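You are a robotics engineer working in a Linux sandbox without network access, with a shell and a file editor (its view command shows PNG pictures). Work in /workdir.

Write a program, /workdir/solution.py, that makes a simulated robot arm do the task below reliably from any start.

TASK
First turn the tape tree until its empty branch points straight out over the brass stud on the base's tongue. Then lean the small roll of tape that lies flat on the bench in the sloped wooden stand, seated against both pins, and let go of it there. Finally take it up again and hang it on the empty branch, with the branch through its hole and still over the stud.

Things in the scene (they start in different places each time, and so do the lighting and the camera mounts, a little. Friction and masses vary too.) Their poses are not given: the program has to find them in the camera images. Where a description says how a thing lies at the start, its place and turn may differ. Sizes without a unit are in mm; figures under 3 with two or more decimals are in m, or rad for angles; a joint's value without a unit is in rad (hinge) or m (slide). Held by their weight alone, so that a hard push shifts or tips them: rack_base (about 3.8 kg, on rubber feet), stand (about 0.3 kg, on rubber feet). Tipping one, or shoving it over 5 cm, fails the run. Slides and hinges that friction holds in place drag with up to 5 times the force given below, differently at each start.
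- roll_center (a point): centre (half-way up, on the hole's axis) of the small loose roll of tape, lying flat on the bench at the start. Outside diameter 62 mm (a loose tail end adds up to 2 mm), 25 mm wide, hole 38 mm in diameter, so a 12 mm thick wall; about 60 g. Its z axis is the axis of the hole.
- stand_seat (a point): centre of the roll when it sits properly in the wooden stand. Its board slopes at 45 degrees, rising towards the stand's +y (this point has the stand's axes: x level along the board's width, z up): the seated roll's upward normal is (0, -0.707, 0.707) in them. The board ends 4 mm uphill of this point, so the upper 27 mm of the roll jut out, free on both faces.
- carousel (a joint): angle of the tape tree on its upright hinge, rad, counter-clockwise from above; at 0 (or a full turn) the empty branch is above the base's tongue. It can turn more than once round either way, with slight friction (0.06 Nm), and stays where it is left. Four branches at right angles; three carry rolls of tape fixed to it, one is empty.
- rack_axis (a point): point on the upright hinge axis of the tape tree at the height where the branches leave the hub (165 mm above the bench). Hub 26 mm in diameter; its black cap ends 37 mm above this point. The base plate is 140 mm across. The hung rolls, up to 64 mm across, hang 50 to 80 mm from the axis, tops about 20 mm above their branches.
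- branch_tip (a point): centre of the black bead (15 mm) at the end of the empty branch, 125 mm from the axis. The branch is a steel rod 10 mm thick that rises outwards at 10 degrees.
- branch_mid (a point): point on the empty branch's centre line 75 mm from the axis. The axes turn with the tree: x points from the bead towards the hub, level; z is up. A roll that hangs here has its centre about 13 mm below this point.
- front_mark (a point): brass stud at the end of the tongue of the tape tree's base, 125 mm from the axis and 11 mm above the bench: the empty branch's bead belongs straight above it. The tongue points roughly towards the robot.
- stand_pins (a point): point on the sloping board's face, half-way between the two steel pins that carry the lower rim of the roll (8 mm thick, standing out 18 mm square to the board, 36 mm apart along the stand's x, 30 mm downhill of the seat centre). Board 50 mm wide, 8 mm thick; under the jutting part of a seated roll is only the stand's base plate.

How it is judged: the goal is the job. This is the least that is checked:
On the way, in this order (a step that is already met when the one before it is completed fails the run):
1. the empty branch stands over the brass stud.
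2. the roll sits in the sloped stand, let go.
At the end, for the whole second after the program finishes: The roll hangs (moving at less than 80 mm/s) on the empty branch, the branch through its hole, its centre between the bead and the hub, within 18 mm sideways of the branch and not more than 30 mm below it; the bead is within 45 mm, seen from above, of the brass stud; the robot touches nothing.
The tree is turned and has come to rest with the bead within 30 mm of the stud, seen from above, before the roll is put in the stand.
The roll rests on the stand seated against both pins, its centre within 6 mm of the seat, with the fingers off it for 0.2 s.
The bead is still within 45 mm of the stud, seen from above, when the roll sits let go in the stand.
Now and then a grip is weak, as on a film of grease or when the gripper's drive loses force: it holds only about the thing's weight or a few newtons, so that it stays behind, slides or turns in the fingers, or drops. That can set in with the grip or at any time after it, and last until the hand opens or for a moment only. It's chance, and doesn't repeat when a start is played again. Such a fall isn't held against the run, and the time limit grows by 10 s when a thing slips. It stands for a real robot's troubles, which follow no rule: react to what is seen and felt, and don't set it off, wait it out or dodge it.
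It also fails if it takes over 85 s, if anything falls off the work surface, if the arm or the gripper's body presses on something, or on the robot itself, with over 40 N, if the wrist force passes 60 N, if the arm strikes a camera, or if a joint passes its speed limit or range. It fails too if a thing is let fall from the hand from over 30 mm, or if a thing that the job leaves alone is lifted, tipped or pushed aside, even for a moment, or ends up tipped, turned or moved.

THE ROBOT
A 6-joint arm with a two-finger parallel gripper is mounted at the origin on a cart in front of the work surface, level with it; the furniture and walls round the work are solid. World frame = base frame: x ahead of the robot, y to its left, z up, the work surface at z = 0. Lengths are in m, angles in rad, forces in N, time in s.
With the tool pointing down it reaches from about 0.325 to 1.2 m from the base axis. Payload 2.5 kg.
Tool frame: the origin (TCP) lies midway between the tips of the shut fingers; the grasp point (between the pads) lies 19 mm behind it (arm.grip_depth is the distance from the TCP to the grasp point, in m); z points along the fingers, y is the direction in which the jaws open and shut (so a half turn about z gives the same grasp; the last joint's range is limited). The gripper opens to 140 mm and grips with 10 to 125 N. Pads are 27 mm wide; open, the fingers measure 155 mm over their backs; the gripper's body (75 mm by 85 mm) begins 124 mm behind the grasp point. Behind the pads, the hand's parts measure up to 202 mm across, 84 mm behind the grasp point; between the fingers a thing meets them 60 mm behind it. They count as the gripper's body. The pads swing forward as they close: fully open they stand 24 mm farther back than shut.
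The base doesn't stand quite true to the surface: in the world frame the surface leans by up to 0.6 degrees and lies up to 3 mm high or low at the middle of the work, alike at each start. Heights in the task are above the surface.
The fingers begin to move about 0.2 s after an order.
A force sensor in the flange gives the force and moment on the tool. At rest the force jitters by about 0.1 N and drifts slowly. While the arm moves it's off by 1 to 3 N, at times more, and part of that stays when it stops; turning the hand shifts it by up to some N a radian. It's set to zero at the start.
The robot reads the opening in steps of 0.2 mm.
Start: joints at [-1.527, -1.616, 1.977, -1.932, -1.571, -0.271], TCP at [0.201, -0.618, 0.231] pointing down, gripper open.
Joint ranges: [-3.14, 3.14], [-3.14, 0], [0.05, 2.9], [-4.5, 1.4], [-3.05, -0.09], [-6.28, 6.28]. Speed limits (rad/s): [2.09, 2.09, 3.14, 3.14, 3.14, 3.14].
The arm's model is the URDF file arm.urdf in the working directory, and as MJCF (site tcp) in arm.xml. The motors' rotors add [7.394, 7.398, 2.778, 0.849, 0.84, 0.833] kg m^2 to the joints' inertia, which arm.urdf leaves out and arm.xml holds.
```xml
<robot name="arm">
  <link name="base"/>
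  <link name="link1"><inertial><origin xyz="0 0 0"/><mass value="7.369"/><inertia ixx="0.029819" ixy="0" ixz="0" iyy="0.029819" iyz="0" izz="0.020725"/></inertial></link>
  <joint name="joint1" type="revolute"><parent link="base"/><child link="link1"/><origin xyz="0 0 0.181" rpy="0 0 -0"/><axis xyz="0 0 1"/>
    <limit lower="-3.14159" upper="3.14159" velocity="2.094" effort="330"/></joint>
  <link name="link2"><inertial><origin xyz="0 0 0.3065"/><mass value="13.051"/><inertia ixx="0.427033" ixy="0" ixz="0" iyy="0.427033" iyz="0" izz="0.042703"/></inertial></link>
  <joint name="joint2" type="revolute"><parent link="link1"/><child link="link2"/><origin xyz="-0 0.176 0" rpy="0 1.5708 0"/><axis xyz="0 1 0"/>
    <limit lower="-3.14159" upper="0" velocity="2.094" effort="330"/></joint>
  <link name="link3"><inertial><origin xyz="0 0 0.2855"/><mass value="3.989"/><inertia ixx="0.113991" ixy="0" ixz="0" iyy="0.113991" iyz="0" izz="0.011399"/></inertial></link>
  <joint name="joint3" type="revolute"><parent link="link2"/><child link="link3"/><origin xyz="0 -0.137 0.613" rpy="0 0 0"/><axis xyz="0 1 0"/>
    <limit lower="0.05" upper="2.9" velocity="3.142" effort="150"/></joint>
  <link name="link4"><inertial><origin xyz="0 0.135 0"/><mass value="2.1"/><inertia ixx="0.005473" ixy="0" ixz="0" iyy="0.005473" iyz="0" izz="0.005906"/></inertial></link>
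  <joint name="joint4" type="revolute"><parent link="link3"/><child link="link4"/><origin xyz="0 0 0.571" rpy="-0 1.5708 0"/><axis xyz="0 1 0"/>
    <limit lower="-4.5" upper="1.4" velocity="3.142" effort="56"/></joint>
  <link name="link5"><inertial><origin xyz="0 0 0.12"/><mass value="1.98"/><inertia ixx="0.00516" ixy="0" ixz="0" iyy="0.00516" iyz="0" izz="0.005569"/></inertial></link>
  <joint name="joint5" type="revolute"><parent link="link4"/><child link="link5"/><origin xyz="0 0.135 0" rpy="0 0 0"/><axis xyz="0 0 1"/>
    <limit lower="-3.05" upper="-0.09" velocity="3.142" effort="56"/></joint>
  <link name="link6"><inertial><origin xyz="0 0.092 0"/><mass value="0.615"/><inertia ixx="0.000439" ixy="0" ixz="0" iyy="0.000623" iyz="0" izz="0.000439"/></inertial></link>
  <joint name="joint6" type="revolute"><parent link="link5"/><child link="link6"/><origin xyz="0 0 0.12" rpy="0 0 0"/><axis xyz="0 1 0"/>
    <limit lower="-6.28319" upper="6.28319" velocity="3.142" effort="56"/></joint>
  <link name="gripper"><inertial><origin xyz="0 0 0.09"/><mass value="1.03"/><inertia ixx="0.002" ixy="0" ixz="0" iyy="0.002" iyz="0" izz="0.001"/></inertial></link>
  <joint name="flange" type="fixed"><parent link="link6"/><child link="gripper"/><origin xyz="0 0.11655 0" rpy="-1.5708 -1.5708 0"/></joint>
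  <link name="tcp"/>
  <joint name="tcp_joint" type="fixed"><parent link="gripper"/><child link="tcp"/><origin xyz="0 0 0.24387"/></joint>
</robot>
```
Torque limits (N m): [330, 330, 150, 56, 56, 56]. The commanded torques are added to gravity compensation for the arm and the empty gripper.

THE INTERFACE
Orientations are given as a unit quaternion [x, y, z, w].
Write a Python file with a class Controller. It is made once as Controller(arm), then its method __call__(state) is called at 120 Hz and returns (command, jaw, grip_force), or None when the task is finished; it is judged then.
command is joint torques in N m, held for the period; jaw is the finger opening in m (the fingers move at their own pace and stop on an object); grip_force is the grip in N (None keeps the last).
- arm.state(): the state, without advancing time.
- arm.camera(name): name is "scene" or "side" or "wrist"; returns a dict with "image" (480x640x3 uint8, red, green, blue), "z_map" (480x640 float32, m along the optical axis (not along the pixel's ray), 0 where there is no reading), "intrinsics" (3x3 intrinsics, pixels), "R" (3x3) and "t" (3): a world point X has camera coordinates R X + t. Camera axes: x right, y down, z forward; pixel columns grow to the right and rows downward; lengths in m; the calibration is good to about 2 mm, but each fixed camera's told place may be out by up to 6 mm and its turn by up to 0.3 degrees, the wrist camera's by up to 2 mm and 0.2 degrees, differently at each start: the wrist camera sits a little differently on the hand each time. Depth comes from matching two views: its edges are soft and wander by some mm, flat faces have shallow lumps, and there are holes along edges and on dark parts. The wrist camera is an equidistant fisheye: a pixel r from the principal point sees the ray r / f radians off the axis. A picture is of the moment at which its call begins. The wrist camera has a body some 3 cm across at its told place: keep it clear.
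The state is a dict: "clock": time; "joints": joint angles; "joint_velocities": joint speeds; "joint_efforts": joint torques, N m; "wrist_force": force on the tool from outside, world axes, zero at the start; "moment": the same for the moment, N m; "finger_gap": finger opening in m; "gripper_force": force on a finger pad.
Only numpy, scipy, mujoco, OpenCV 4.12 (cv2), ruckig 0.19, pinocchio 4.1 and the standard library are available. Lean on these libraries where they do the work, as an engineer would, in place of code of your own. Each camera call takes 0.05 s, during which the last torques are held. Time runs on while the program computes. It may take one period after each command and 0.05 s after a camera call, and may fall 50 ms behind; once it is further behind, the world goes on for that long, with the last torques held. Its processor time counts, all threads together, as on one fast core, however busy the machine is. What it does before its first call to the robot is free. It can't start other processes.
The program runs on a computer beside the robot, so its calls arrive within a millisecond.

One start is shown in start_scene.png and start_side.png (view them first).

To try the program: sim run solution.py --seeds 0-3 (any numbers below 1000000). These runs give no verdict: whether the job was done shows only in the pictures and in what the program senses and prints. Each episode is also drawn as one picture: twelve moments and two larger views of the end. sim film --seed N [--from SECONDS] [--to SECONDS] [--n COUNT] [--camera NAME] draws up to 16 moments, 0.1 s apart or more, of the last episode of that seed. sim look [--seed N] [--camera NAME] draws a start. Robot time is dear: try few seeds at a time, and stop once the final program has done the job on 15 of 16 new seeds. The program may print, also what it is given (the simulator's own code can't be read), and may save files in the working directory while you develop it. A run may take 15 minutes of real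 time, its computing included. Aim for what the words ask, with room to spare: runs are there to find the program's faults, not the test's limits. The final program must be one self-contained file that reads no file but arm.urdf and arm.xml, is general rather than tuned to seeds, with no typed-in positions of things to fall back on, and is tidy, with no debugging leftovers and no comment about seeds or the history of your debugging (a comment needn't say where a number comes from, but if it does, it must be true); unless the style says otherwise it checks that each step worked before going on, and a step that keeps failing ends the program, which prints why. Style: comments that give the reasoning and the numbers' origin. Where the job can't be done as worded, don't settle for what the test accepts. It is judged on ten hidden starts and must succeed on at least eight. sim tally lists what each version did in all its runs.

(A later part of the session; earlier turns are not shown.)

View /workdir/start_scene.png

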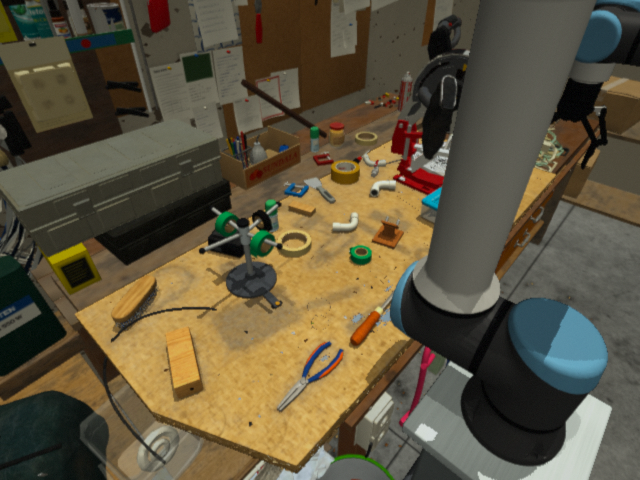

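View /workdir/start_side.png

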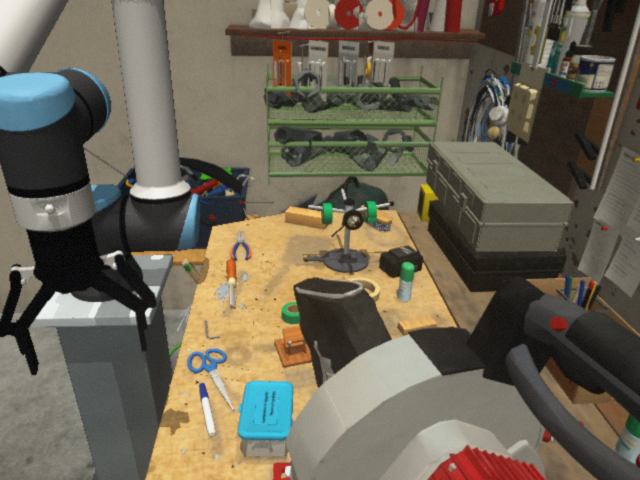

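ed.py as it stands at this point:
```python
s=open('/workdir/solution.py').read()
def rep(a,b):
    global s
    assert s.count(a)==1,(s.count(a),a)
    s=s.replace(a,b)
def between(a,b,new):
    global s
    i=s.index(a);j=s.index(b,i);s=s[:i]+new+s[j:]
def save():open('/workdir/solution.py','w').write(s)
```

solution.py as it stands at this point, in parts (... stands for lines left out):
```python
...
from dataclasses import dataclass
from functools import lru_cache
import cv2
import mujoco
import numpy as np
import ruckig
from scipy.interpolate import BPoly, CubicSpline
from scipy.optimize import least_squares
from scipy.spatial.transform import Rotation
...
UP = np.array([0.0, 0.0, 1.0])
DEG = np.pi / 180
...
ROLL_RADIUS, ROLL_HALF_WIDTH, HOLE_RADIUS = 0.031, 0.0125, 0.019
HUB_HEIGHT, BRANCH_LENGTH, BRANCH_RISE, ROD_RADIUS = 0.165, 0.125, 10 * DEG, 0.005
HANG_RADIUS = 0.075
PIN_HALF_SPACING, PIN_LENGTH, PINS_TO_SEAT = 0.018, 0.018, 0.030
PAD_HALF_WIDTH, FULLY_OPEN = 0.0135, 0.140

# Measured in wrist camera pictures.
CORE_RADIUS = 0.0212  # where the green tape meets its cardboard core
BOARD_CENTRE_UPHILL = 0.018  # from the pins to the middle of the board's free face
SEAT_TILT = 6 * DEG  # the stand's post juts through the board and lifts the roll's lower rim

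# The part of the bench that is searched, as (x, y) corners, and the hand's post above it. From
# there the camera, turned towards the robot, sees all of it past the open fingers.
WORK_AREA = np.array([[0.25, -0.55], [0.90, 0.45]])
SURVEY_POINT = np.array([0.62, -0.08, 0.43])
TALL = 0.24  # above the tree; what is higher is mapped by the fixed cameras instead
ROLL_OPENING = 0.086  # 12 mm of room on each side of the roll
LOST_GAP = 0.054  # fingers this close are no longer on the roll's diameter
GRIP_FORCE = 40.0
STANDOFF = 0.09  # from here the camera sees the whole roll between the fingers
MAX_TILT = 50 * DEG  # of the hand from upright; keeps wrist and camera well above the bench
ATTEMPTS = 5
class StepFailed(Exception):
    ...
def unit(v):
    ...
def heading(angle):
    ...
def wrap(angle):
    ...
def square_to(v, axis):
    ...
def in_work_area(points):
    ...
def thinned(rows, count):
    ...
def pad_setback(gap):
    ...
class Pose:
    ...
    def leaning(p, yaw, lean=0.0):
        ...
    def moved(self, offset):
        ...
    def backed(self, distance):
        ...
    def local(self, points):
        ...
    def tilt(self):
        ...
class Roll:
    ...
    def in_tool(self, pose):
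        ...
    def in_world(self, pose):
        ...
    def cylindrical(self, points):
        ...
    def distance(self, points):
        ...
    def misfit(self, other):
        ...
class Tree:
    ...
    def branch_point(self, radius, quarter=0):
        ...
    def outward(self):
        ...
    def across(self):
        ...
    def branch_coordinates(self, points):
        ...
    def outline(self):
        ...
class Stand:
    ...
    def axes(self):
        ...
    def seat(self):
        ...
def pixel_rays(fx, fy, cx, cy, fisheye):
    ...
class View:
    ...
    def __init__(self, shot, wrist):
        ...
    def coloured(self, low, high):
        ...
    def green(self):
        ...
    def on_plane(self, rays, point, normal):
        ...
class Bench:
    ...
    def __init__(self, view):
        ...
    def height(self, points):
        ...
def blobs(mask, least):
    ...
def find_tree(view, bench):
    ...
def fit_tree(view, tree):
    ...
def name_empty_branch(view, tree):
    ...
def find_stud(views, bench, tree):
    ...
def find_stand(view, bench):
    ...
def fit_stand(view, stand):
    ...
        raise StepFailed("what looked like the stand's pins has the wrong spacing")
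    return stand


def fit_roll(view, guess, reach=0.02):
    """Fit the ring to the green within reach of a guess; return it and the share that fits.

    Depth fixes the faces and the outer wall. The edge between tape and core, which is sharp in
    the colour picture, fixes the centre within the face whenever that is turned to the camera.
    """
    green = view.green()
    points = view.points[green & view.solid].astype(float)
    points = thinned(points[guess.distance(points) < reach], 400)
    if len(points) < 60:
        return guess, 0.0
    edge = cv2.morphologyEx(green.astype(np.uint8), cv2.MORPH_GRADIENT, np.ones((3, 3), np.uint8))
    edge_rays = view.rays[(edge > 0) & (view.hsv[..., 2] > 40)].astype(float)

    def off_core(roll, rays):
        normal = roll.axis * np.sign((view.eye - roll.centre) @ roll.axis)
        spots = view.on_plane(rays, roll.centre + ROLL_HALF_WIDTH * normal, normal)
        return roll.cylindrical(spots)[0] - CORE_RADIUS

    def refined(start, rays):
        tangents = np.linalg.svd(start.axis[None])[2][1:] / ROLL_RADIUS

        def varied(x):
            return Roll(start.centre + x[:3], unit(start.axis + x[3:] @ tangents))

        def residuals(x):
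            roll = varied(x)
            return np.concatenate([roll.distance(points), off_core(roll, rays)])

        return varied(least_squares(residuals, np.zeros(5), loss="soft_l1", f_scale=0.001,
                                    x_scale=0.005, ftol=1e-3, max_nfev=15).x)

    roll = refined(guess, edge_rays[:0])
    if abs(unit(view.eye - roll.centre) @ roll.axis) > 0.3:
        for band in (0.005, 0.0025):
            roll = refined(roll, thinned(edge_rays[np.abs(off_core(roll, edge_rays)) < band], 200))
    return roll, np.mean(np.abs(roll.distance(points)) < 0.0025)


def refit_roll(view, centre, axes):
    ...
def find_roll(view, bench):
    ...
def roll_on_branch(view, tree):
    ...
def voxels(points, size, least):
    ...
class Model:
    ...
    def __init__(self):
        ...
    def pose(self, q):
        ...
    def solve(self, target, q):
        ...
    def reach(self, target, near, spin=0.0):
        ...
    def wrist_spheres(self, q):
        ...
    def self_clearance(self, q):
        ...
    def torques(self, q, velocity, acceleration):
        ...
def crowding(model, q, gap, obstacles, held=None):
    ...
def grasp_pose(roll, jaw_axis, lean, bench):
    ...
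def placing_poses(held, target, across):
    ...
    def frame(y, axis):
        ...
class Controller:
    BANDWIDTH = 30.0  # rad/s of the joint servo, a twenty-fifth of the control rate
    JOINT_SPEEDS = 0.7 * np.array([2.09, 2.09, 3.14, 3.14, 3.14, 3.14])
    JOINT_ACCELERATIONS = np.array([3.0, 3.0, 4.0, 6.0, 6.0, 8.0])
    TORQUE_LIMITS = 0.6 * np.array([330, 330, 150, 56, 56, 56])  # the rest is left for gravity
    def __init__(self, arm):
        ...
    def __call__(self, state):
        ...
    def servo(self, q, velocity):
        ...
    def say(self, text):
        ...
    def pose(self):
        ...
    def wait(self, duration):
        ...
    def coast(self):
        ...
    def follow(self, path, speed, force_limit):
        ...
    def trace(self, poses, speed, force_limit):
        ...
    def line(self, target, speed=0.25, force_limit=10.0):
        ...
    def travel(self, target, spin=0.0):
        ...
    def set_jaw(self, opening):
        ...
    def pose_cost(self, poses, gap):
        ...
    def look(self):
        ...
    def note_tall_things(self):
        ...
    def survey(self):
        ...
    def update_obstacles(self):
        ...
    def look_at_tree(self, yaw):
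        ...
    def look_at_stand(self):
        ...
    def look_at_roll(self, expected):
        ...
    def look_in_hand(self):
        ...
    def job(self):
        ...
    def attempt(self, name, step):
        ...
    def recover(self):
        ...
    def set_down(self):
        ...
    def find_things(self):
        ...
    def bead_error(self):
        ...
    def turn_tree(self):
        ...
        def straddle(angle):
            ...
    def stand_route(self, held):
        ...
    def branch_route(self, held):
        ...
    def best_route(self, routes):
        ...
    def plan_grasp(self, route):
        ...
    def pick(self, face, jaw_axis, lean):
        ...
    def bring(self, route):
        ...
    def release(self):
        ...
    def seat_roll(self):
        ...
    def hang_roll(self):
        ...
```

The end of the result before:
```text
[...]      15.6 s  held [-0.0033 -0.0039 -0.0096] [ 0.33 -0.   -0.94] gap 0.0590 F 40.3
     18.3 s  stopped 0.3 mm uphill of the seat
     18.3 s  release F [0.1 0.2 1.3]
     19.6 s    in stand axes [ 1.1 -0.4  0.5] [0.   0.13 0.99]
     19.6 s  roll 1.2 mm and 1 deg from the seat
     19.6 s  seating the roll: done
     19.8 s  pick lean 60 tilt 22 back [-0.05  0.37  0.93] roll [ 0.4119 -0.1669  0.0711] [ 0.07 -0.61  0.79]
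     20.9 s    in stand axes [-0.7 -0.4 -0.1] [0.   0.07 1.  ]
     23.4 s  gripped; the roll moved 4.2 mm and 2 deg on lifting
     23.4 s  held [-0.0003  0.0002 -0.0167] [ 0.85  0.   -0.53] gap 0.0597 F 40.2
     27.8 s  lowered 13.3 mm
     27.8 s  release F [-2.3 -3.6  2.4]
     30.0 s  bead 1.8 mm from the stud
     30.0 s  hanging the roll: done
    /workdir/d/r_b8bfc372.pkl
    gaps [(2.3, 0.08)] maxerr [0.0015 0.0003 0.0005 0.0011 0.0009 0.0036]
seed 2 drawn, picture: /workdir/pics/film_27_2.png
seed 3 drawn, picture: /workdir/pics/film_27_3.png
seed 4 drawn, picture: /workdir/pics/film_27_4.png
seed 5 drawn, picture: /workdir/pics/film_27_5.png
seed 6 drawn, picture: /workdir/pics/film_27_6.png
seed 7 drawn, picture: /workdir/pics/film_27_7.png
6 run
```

```bash
cd /workdir; cat > t3.py <<'E'
from solution import *
import pickle,sys
np.set_printoptions(precision=1,suppress=True)
m=Model();o=[]
def proj(c,P):
    X=P@c['R'].T+c['t'];r=np.hypot(X[:,0],X[:,1]);th=np.arctan2(r,X[:,2]);K=c['intrinsics']
    return X[:,:2]/r[:,None]*th[:,None]*K[0,0]+K[:2,2]
for s in map(int,sys.argv[1:]):
  pics,L=pickle.load(open(f'd/run{s}.pkl','rb'))
  for c in pics[2:]:
    if c['st']['finger_gap']>.07:continue
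    v=View(c,True);p=m.pose(c['st']['joints']);best=(None,0)
    for a in ([.34,0,-.94],[.85,0,-.52]):
        g=Roll(np.array([0,0,-.01]),unit(np.array(a))).in_world(p);best=max(best,fit_roll(v,g),key=lambda f:f[1])
    r=best[0];r2=fit_roll(v,r)[0]
    print(s,'%.1f'%c['st']['clock'],r.in_tool(p).centre*1e3,r2.in_tool(p).centre*1e3,r.in_tool(p).axis.round(2).tolist(),best[1])
    t=np.linalg.svd(r.axis[None])[2][1:];a=np.linspace(0,6.28,40);im=cv2.resize(c['image'][200:400,200:400,::-1],None,fx=2,fy=2,interpolation=cv2.INTER_CUBIC)
    for R in (.031,CORE_RADIUS):
        for u in proj(c,r.centre+r.axis*.0125+R*np.c_[np.cos(a),np.sin(a)]@t):cv2.circle(im,tuple(((u-200+.5)*2).astype(int).tolist()),1,(0,0,255),-1)
    o.append(im)
while len(o)%5:o.append(o[0]*0)
cv2.imwrite('m.png',np.vstack([np.hstack(o[i:i+5]) for i in range(0,len(o),5)]))
E
python3 t3.py 4 7 2 5; python3 - <<'E'
import pickle,numpy as np
for s in range(8):
    L=pickle.load(open(f'/workdir/d/run{s}.pkl','rb'))[1];k=(L[:,19]>0)&(L[:,17]<35)
    if k.any():print(s,L[k][::6][:,[0,16,17]].round(4).tolist())
E
```

View /workdir/m.png

```text
4 17.6 [-3.   0.5 -6.8] [-2.7  0.1 -6.7] [0.34, -0.0, -0.94] 1.0
4 19.0 [-5.1 -2.3 -7.6] [-5.1 -2.3 -7.6] [0.34, 0.0, -0.94] 1.0
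4 19.4 [-5.4  0.9 -7.6] [-5.6  0.5 -7.7] [0.34, 0.01, -0.94] 1.0
4 19.8 [-5.4  0.8 -7.6] [-5.4  0.8 -7.6] [0.34, 0.0, -0.94] 1.0
4 26.2 [  0.3  -1.2 -15.5] [  0.3  -1.2 -15.5] [0.85, 0.0, -0.53] 0.9952830188679245
4 28.1 [  0.2  -0.9 -15.4] [  0.2  -0.9 -15.4] [0.85, -0.0, -0.53] 0.9976019184652278
7 15.6 [-3.  -3.9 -9.5] [-3.3 -3.9 -9.6] [0.33, -0.0, -0.94] 0.9975369458128078
7 16.9 [-3.1 -2.9 -9.5] [-3.1 -3.  -9.5] [0.34, -0.01, -0.94] 1.0
7 23.3 [ -0.3   0.2 -16.7] [ -0.3   0.2 -16.7] [0.85, 0.0, -0.53] 0.9718969555035128
7 25.3 [ -0.2  -0.1 -16.6] [ -0.2   0.4 -16.7] [0.85, -0.0, -0.53] 0.9669811320754716
2 18.2 [-1.6 -0.8 -7.5] [-2.  -2.  -7.7] [0.34, -0.0, -0.94] 1.0
2 19.6 [-2.3 -1.8 -7.8] [-2.2 -2.1 -7.8] [0.34, 0.0, -0.94] 1.0
2 25.9 [  0.1  -0.2 -15.7] [  0.1  -0.2 -15.7] [0.85, -0.0, -0.52] 1.0
2 28.8 [  0.1   0.1 -15.7] [ -0.   -0.2 -15.8] [0.85, -0.0, -0.52] 1.0
5 17.8 [-2.3  1.9 -8.5] [-2.4  1.9 -8.4] [0.34, 0.01, -0.94] 1.0
5 19.3 [-2.5  2.1 -8.5] [-2.5  2.1 -8.5] [0.33, 0.01, -0.94] 1.0
5 25.4 [  0.2  -0.  -15.5] [  0.    0.2 -15.7] [0.85, 0.0, -0.53] 0.9859484777517564
5 27.2 [  0.2   0.2 -15.5] [ -0.    0.3 -15.5] [0.84, 0.01, -0.53] 0.9833729216152018
5 [[17.4, 0.0597, 34.6947], [17.45, 0.0605, 18.0892], [17.5, 0.0605, 16.2927], [17.55, 0.0605, 16.0379], [17.6, 0.0605, 16.0008], [17.65, 0.0605, 15.9952], [17.7, 0.0605, 15.9885], [17.75, 0.0605, 15.9874], [17.85, 0.0605, 15.9893], [17.9, 0.0605, 15.9885], [17.95, 0.0605, 15.9886], [18.0, 0.0605, 15.9893], [18.05, 0.0605, 15.9853], [18.1, 0.0605, 15.991], [18.15, 0.0605, 15.9924], [18.2, 0.0605, 15.985], [18.25, 0.0605, 15.9879], [18.3, 0.0605, 15.9876], [18.35, 0.0605, 15.9863], [18.4, 0.0605, 15.9854], [18.45, 0.0605, 15.986], [18.5, 0.0605, 15.9862], [18.55, 0.0605, 15.9868], [18.6, 0.0605, 15.9871], [18.65, 0.0605, 15.9866], [18.7, 0.0605, 15.9865], [18.75, 0.0605, 15.9863], [18.8, 0.0605, 15.9867], [18.85, 0.0605, 15.9867], [18.9, 0.0605, 15.9868], [18.95, 0.0605, 15.9873], [19.0, 0.0605, 15.988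], [19.05, 0.0605, 15.9885], [19.1, 0.0605, 15.9893], [19.15, 0.0605, 15.989], [19.2, 0.0605, 15.9892], [19.25, 0.0605, 15.9897], [19.35, 0.0605, 15.9892], [19.4, 0.0605, 15.9881], [19.45, 0.0605, 15.9873], [19.5, 0.0605, 15.9903], [19.55, 0.0605, 15.9909], [19.6, 0.0605, 15.99], [19.65, 0.0605, 15.9899], [19.7, 0.0605, 15.9895], [19.75, 0.0605, 15.9903], [19.8, 0.0605, 15.9905], [19.85, 0.0605, 15.9882], [19.9, 0.0605, 15.9863], [19.95, 0.0605, 15.9871], [20.0, 0.0605, 15.987], [20.05, 0.0605, 15.9874], [20.1, 0.0605, 15.9875], [20.15, 0.0605, 15.9872], [20.2, 0.0605, 15.9871], [20.25, 0.0605, 15.9872], [20.3, 0.0605, 15.9876], [20.35, 0.0605, 15.9874], [20.4, 0.0605, 15.9877], [20.45, 0.0605, 16.0502]]
```

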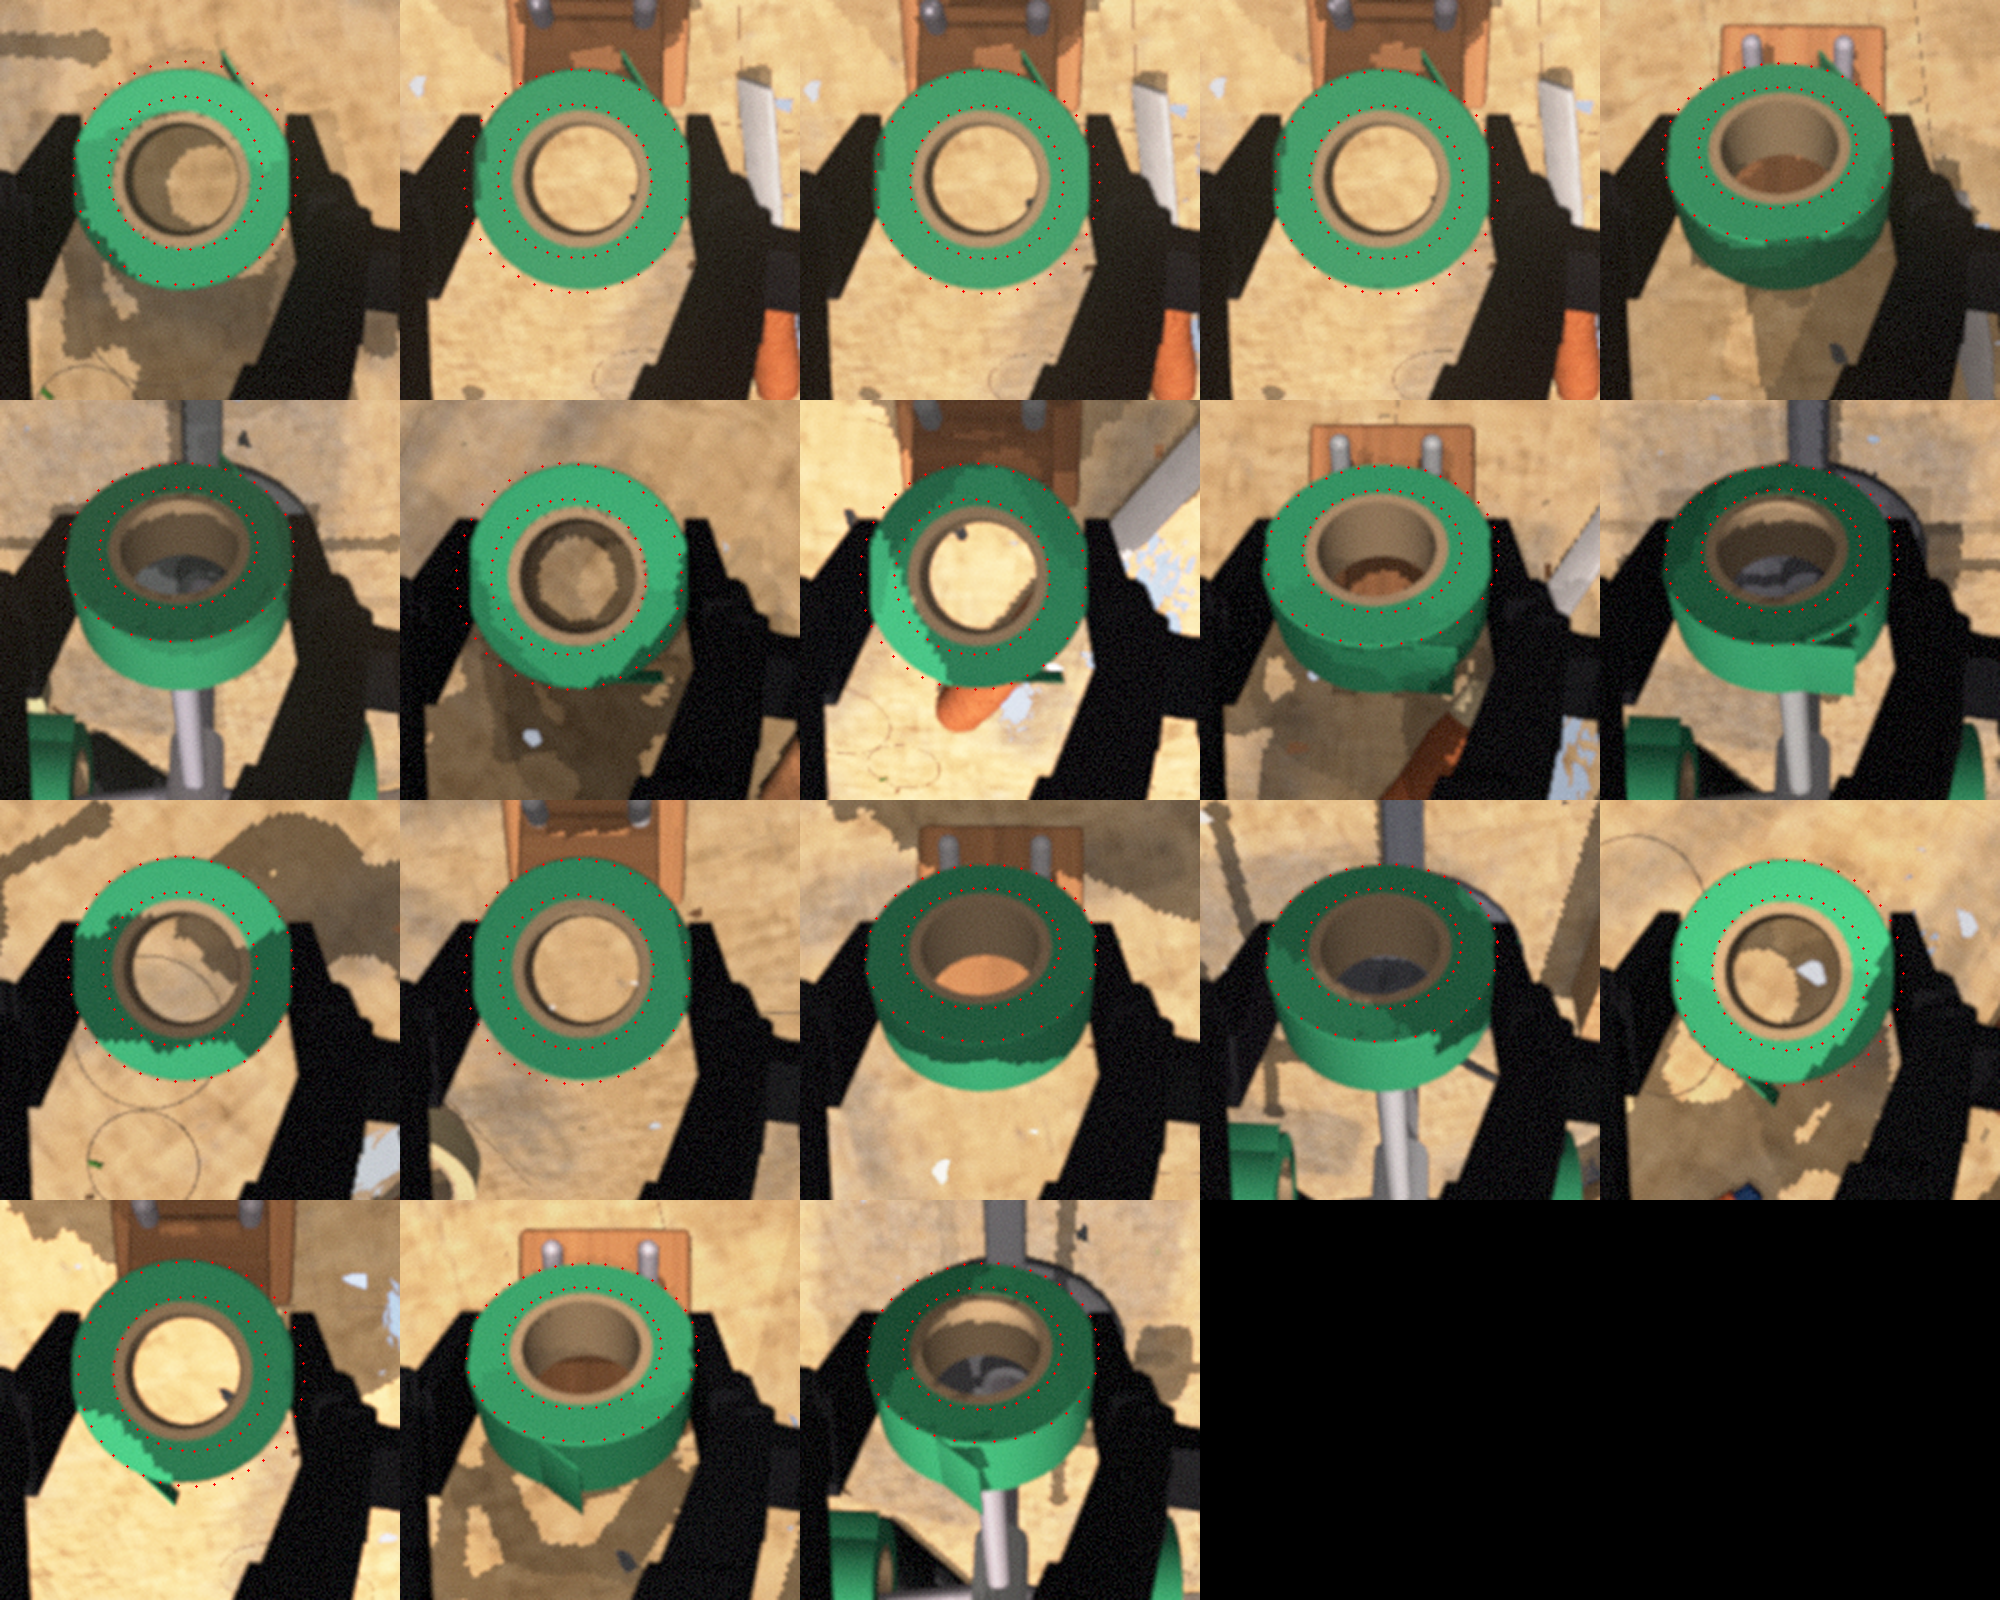

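```bash
cd /workdir; python3 - <<'E'
from ed import *
rep("CORE_RADIUS = 0.0212  # where the green tape meets its cardboard core\n","")
rep("[0] - CORE_RADIUS","[0] - HOLE_RADIUS")
rep("The edge between tape and core, which is sharp in","The tape's inner edge, which is sharp in")
s=__import__('ed').s.replace("off_core","off_edge");import ed;ed.s=s
save()
E
sed -i s/CORE_RADIUS/HOLE_RADIUS/ t3.py; python3 t3.py 4 7 2 5 3 6
```

View /workdir/m.png

```text
4 17.6 [-4.7 -0.7 -7.4] [-4.7 -0.7 -7.4] [0.34, 0.0, -0.94] 1.0
4 19.0 [-4.6 -0.8 -7.4] [-4.6 -0.8 -7.4] [0.34, 0.01, -0.94] 1.0
4 19.4 [-4.6 -0.8 -7.4] [-4.6 -0.8 -7.4] [0.34, 0.01, -0.94] 1.0
4 19.8 [-4.6 -0.8 -7.4] [-4.6 -0.8 -7.4] [0.34, 0.0, -0.94] 1.0
4 26.2 [  0.4  -0.8 -15.7] [  0.4  -0.8 -15.7] [0.83, 0.01, -0.55] 0.9976415094339622
4 28.1 [  0.4  -0.7 -15.6] [  0.4  -0.7 -15.6] [0.83, 0.0, -0.56] 0.9976019184652278
7 15.6 [-2.9 -1.5 -9.4] [-2.9 -1.5 -9.4] [0.33, -0.0, -0.94] 1.0
7 16.9 [-2.9 -1.4 -9.4] [-2.9 -1.4 -9.4] [0.34, -0.0, -0.94] 1.0
7 23.3 [  0.1  -1.2 -16.6] [  0.   -1.2 -16.6] [0.83, -0.0, -0.55] 0.9603729603729604
7 25.3 [ -0.   -1.2 -16.6] [  0.   -1.2 -16.7] [0.83, -0.0, -0.55] 0.9622641509433962
2 18.2 [-1.5 -0.4 -7.6] [-1.5 -0.4 -7.6] [0.34, -0.0, -0.94] 1.0
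2 19.6 [-1.4 -0.5 -7.6] [-1.4 -0.5 -7.6] [0.34, 0.0, -0.94] 1.0
2 25.9 [  0.2  -0.4 -15.9] [  0.2  -0.4 -15.9] [0.83, 0.0, -0.55] 1.0
2 28.8 [  0.2  -0.4 -15.9] [  0.2  -0.4 -15.9] [0.83, 0.0, -0.55] 1.0
5 17.8 [-1.9 -0.2 -8.3] [-1.9 -0.2 -8.3] [0.34, 0.01, -0.94] 1.0
5 19.3 [-1.8 -0.2 -8.3] [-1.8 -0.2 -8.3] [0.34, 0.01, -0.94] 1.0
5 25.4 [  0.2  -0.3 -15.8] [  0.2  -0.3 -15.8] [0.83, 0.01, -0.55] 0.9859484777517564
5 27.2 [  0.1  -0.3 -15.8] [  0.1  -0.3 -15.7] [0.83, 0.01, -0.55] 0.9833729216152018
3 17.6 [-1.4 -0.8 -8.3] [-1.4 -0.8 -8.3] [0.34, -0.0, -0.94] 1.0
3 18.9 [-1.3 -0.9 -8.3] [-1.3 -0.9 -8.3] [0.34, 0.0, -0.94] 1.0
3 25.3 [  0.4  -0.8 -16. ] [  0.4  -0.8 -16. ] [0.83, 0.0, -0.55] 0.9952830188679245
3 27.3 [  0.4  -0.9 -16. ] [  0.4  -0.9 -16. ] [0.83, 0.01, -0.56] 1.0
6 15.2 [-2.8 -0.2 -8.3] [-2.8 -0.2 -8.3] [0.34, 0.0, -0.94] 1.0
6 16.9 [-2.8 -0.1 -8.2] [-2.8 -0.1 -8.2] [0.34, 0.0, -0.94] 1.0
6 23.1 [  0.4  -0.1 -16.1] [  0.4  -0.1 -16.2] [0.83, 0.01, -0.56] 1.0
6 25.1 [  0.4  -0.3 -16.1] [  0.4  -0.3 -16.1] [0.83, 0.01, -0.56] 1.0
```

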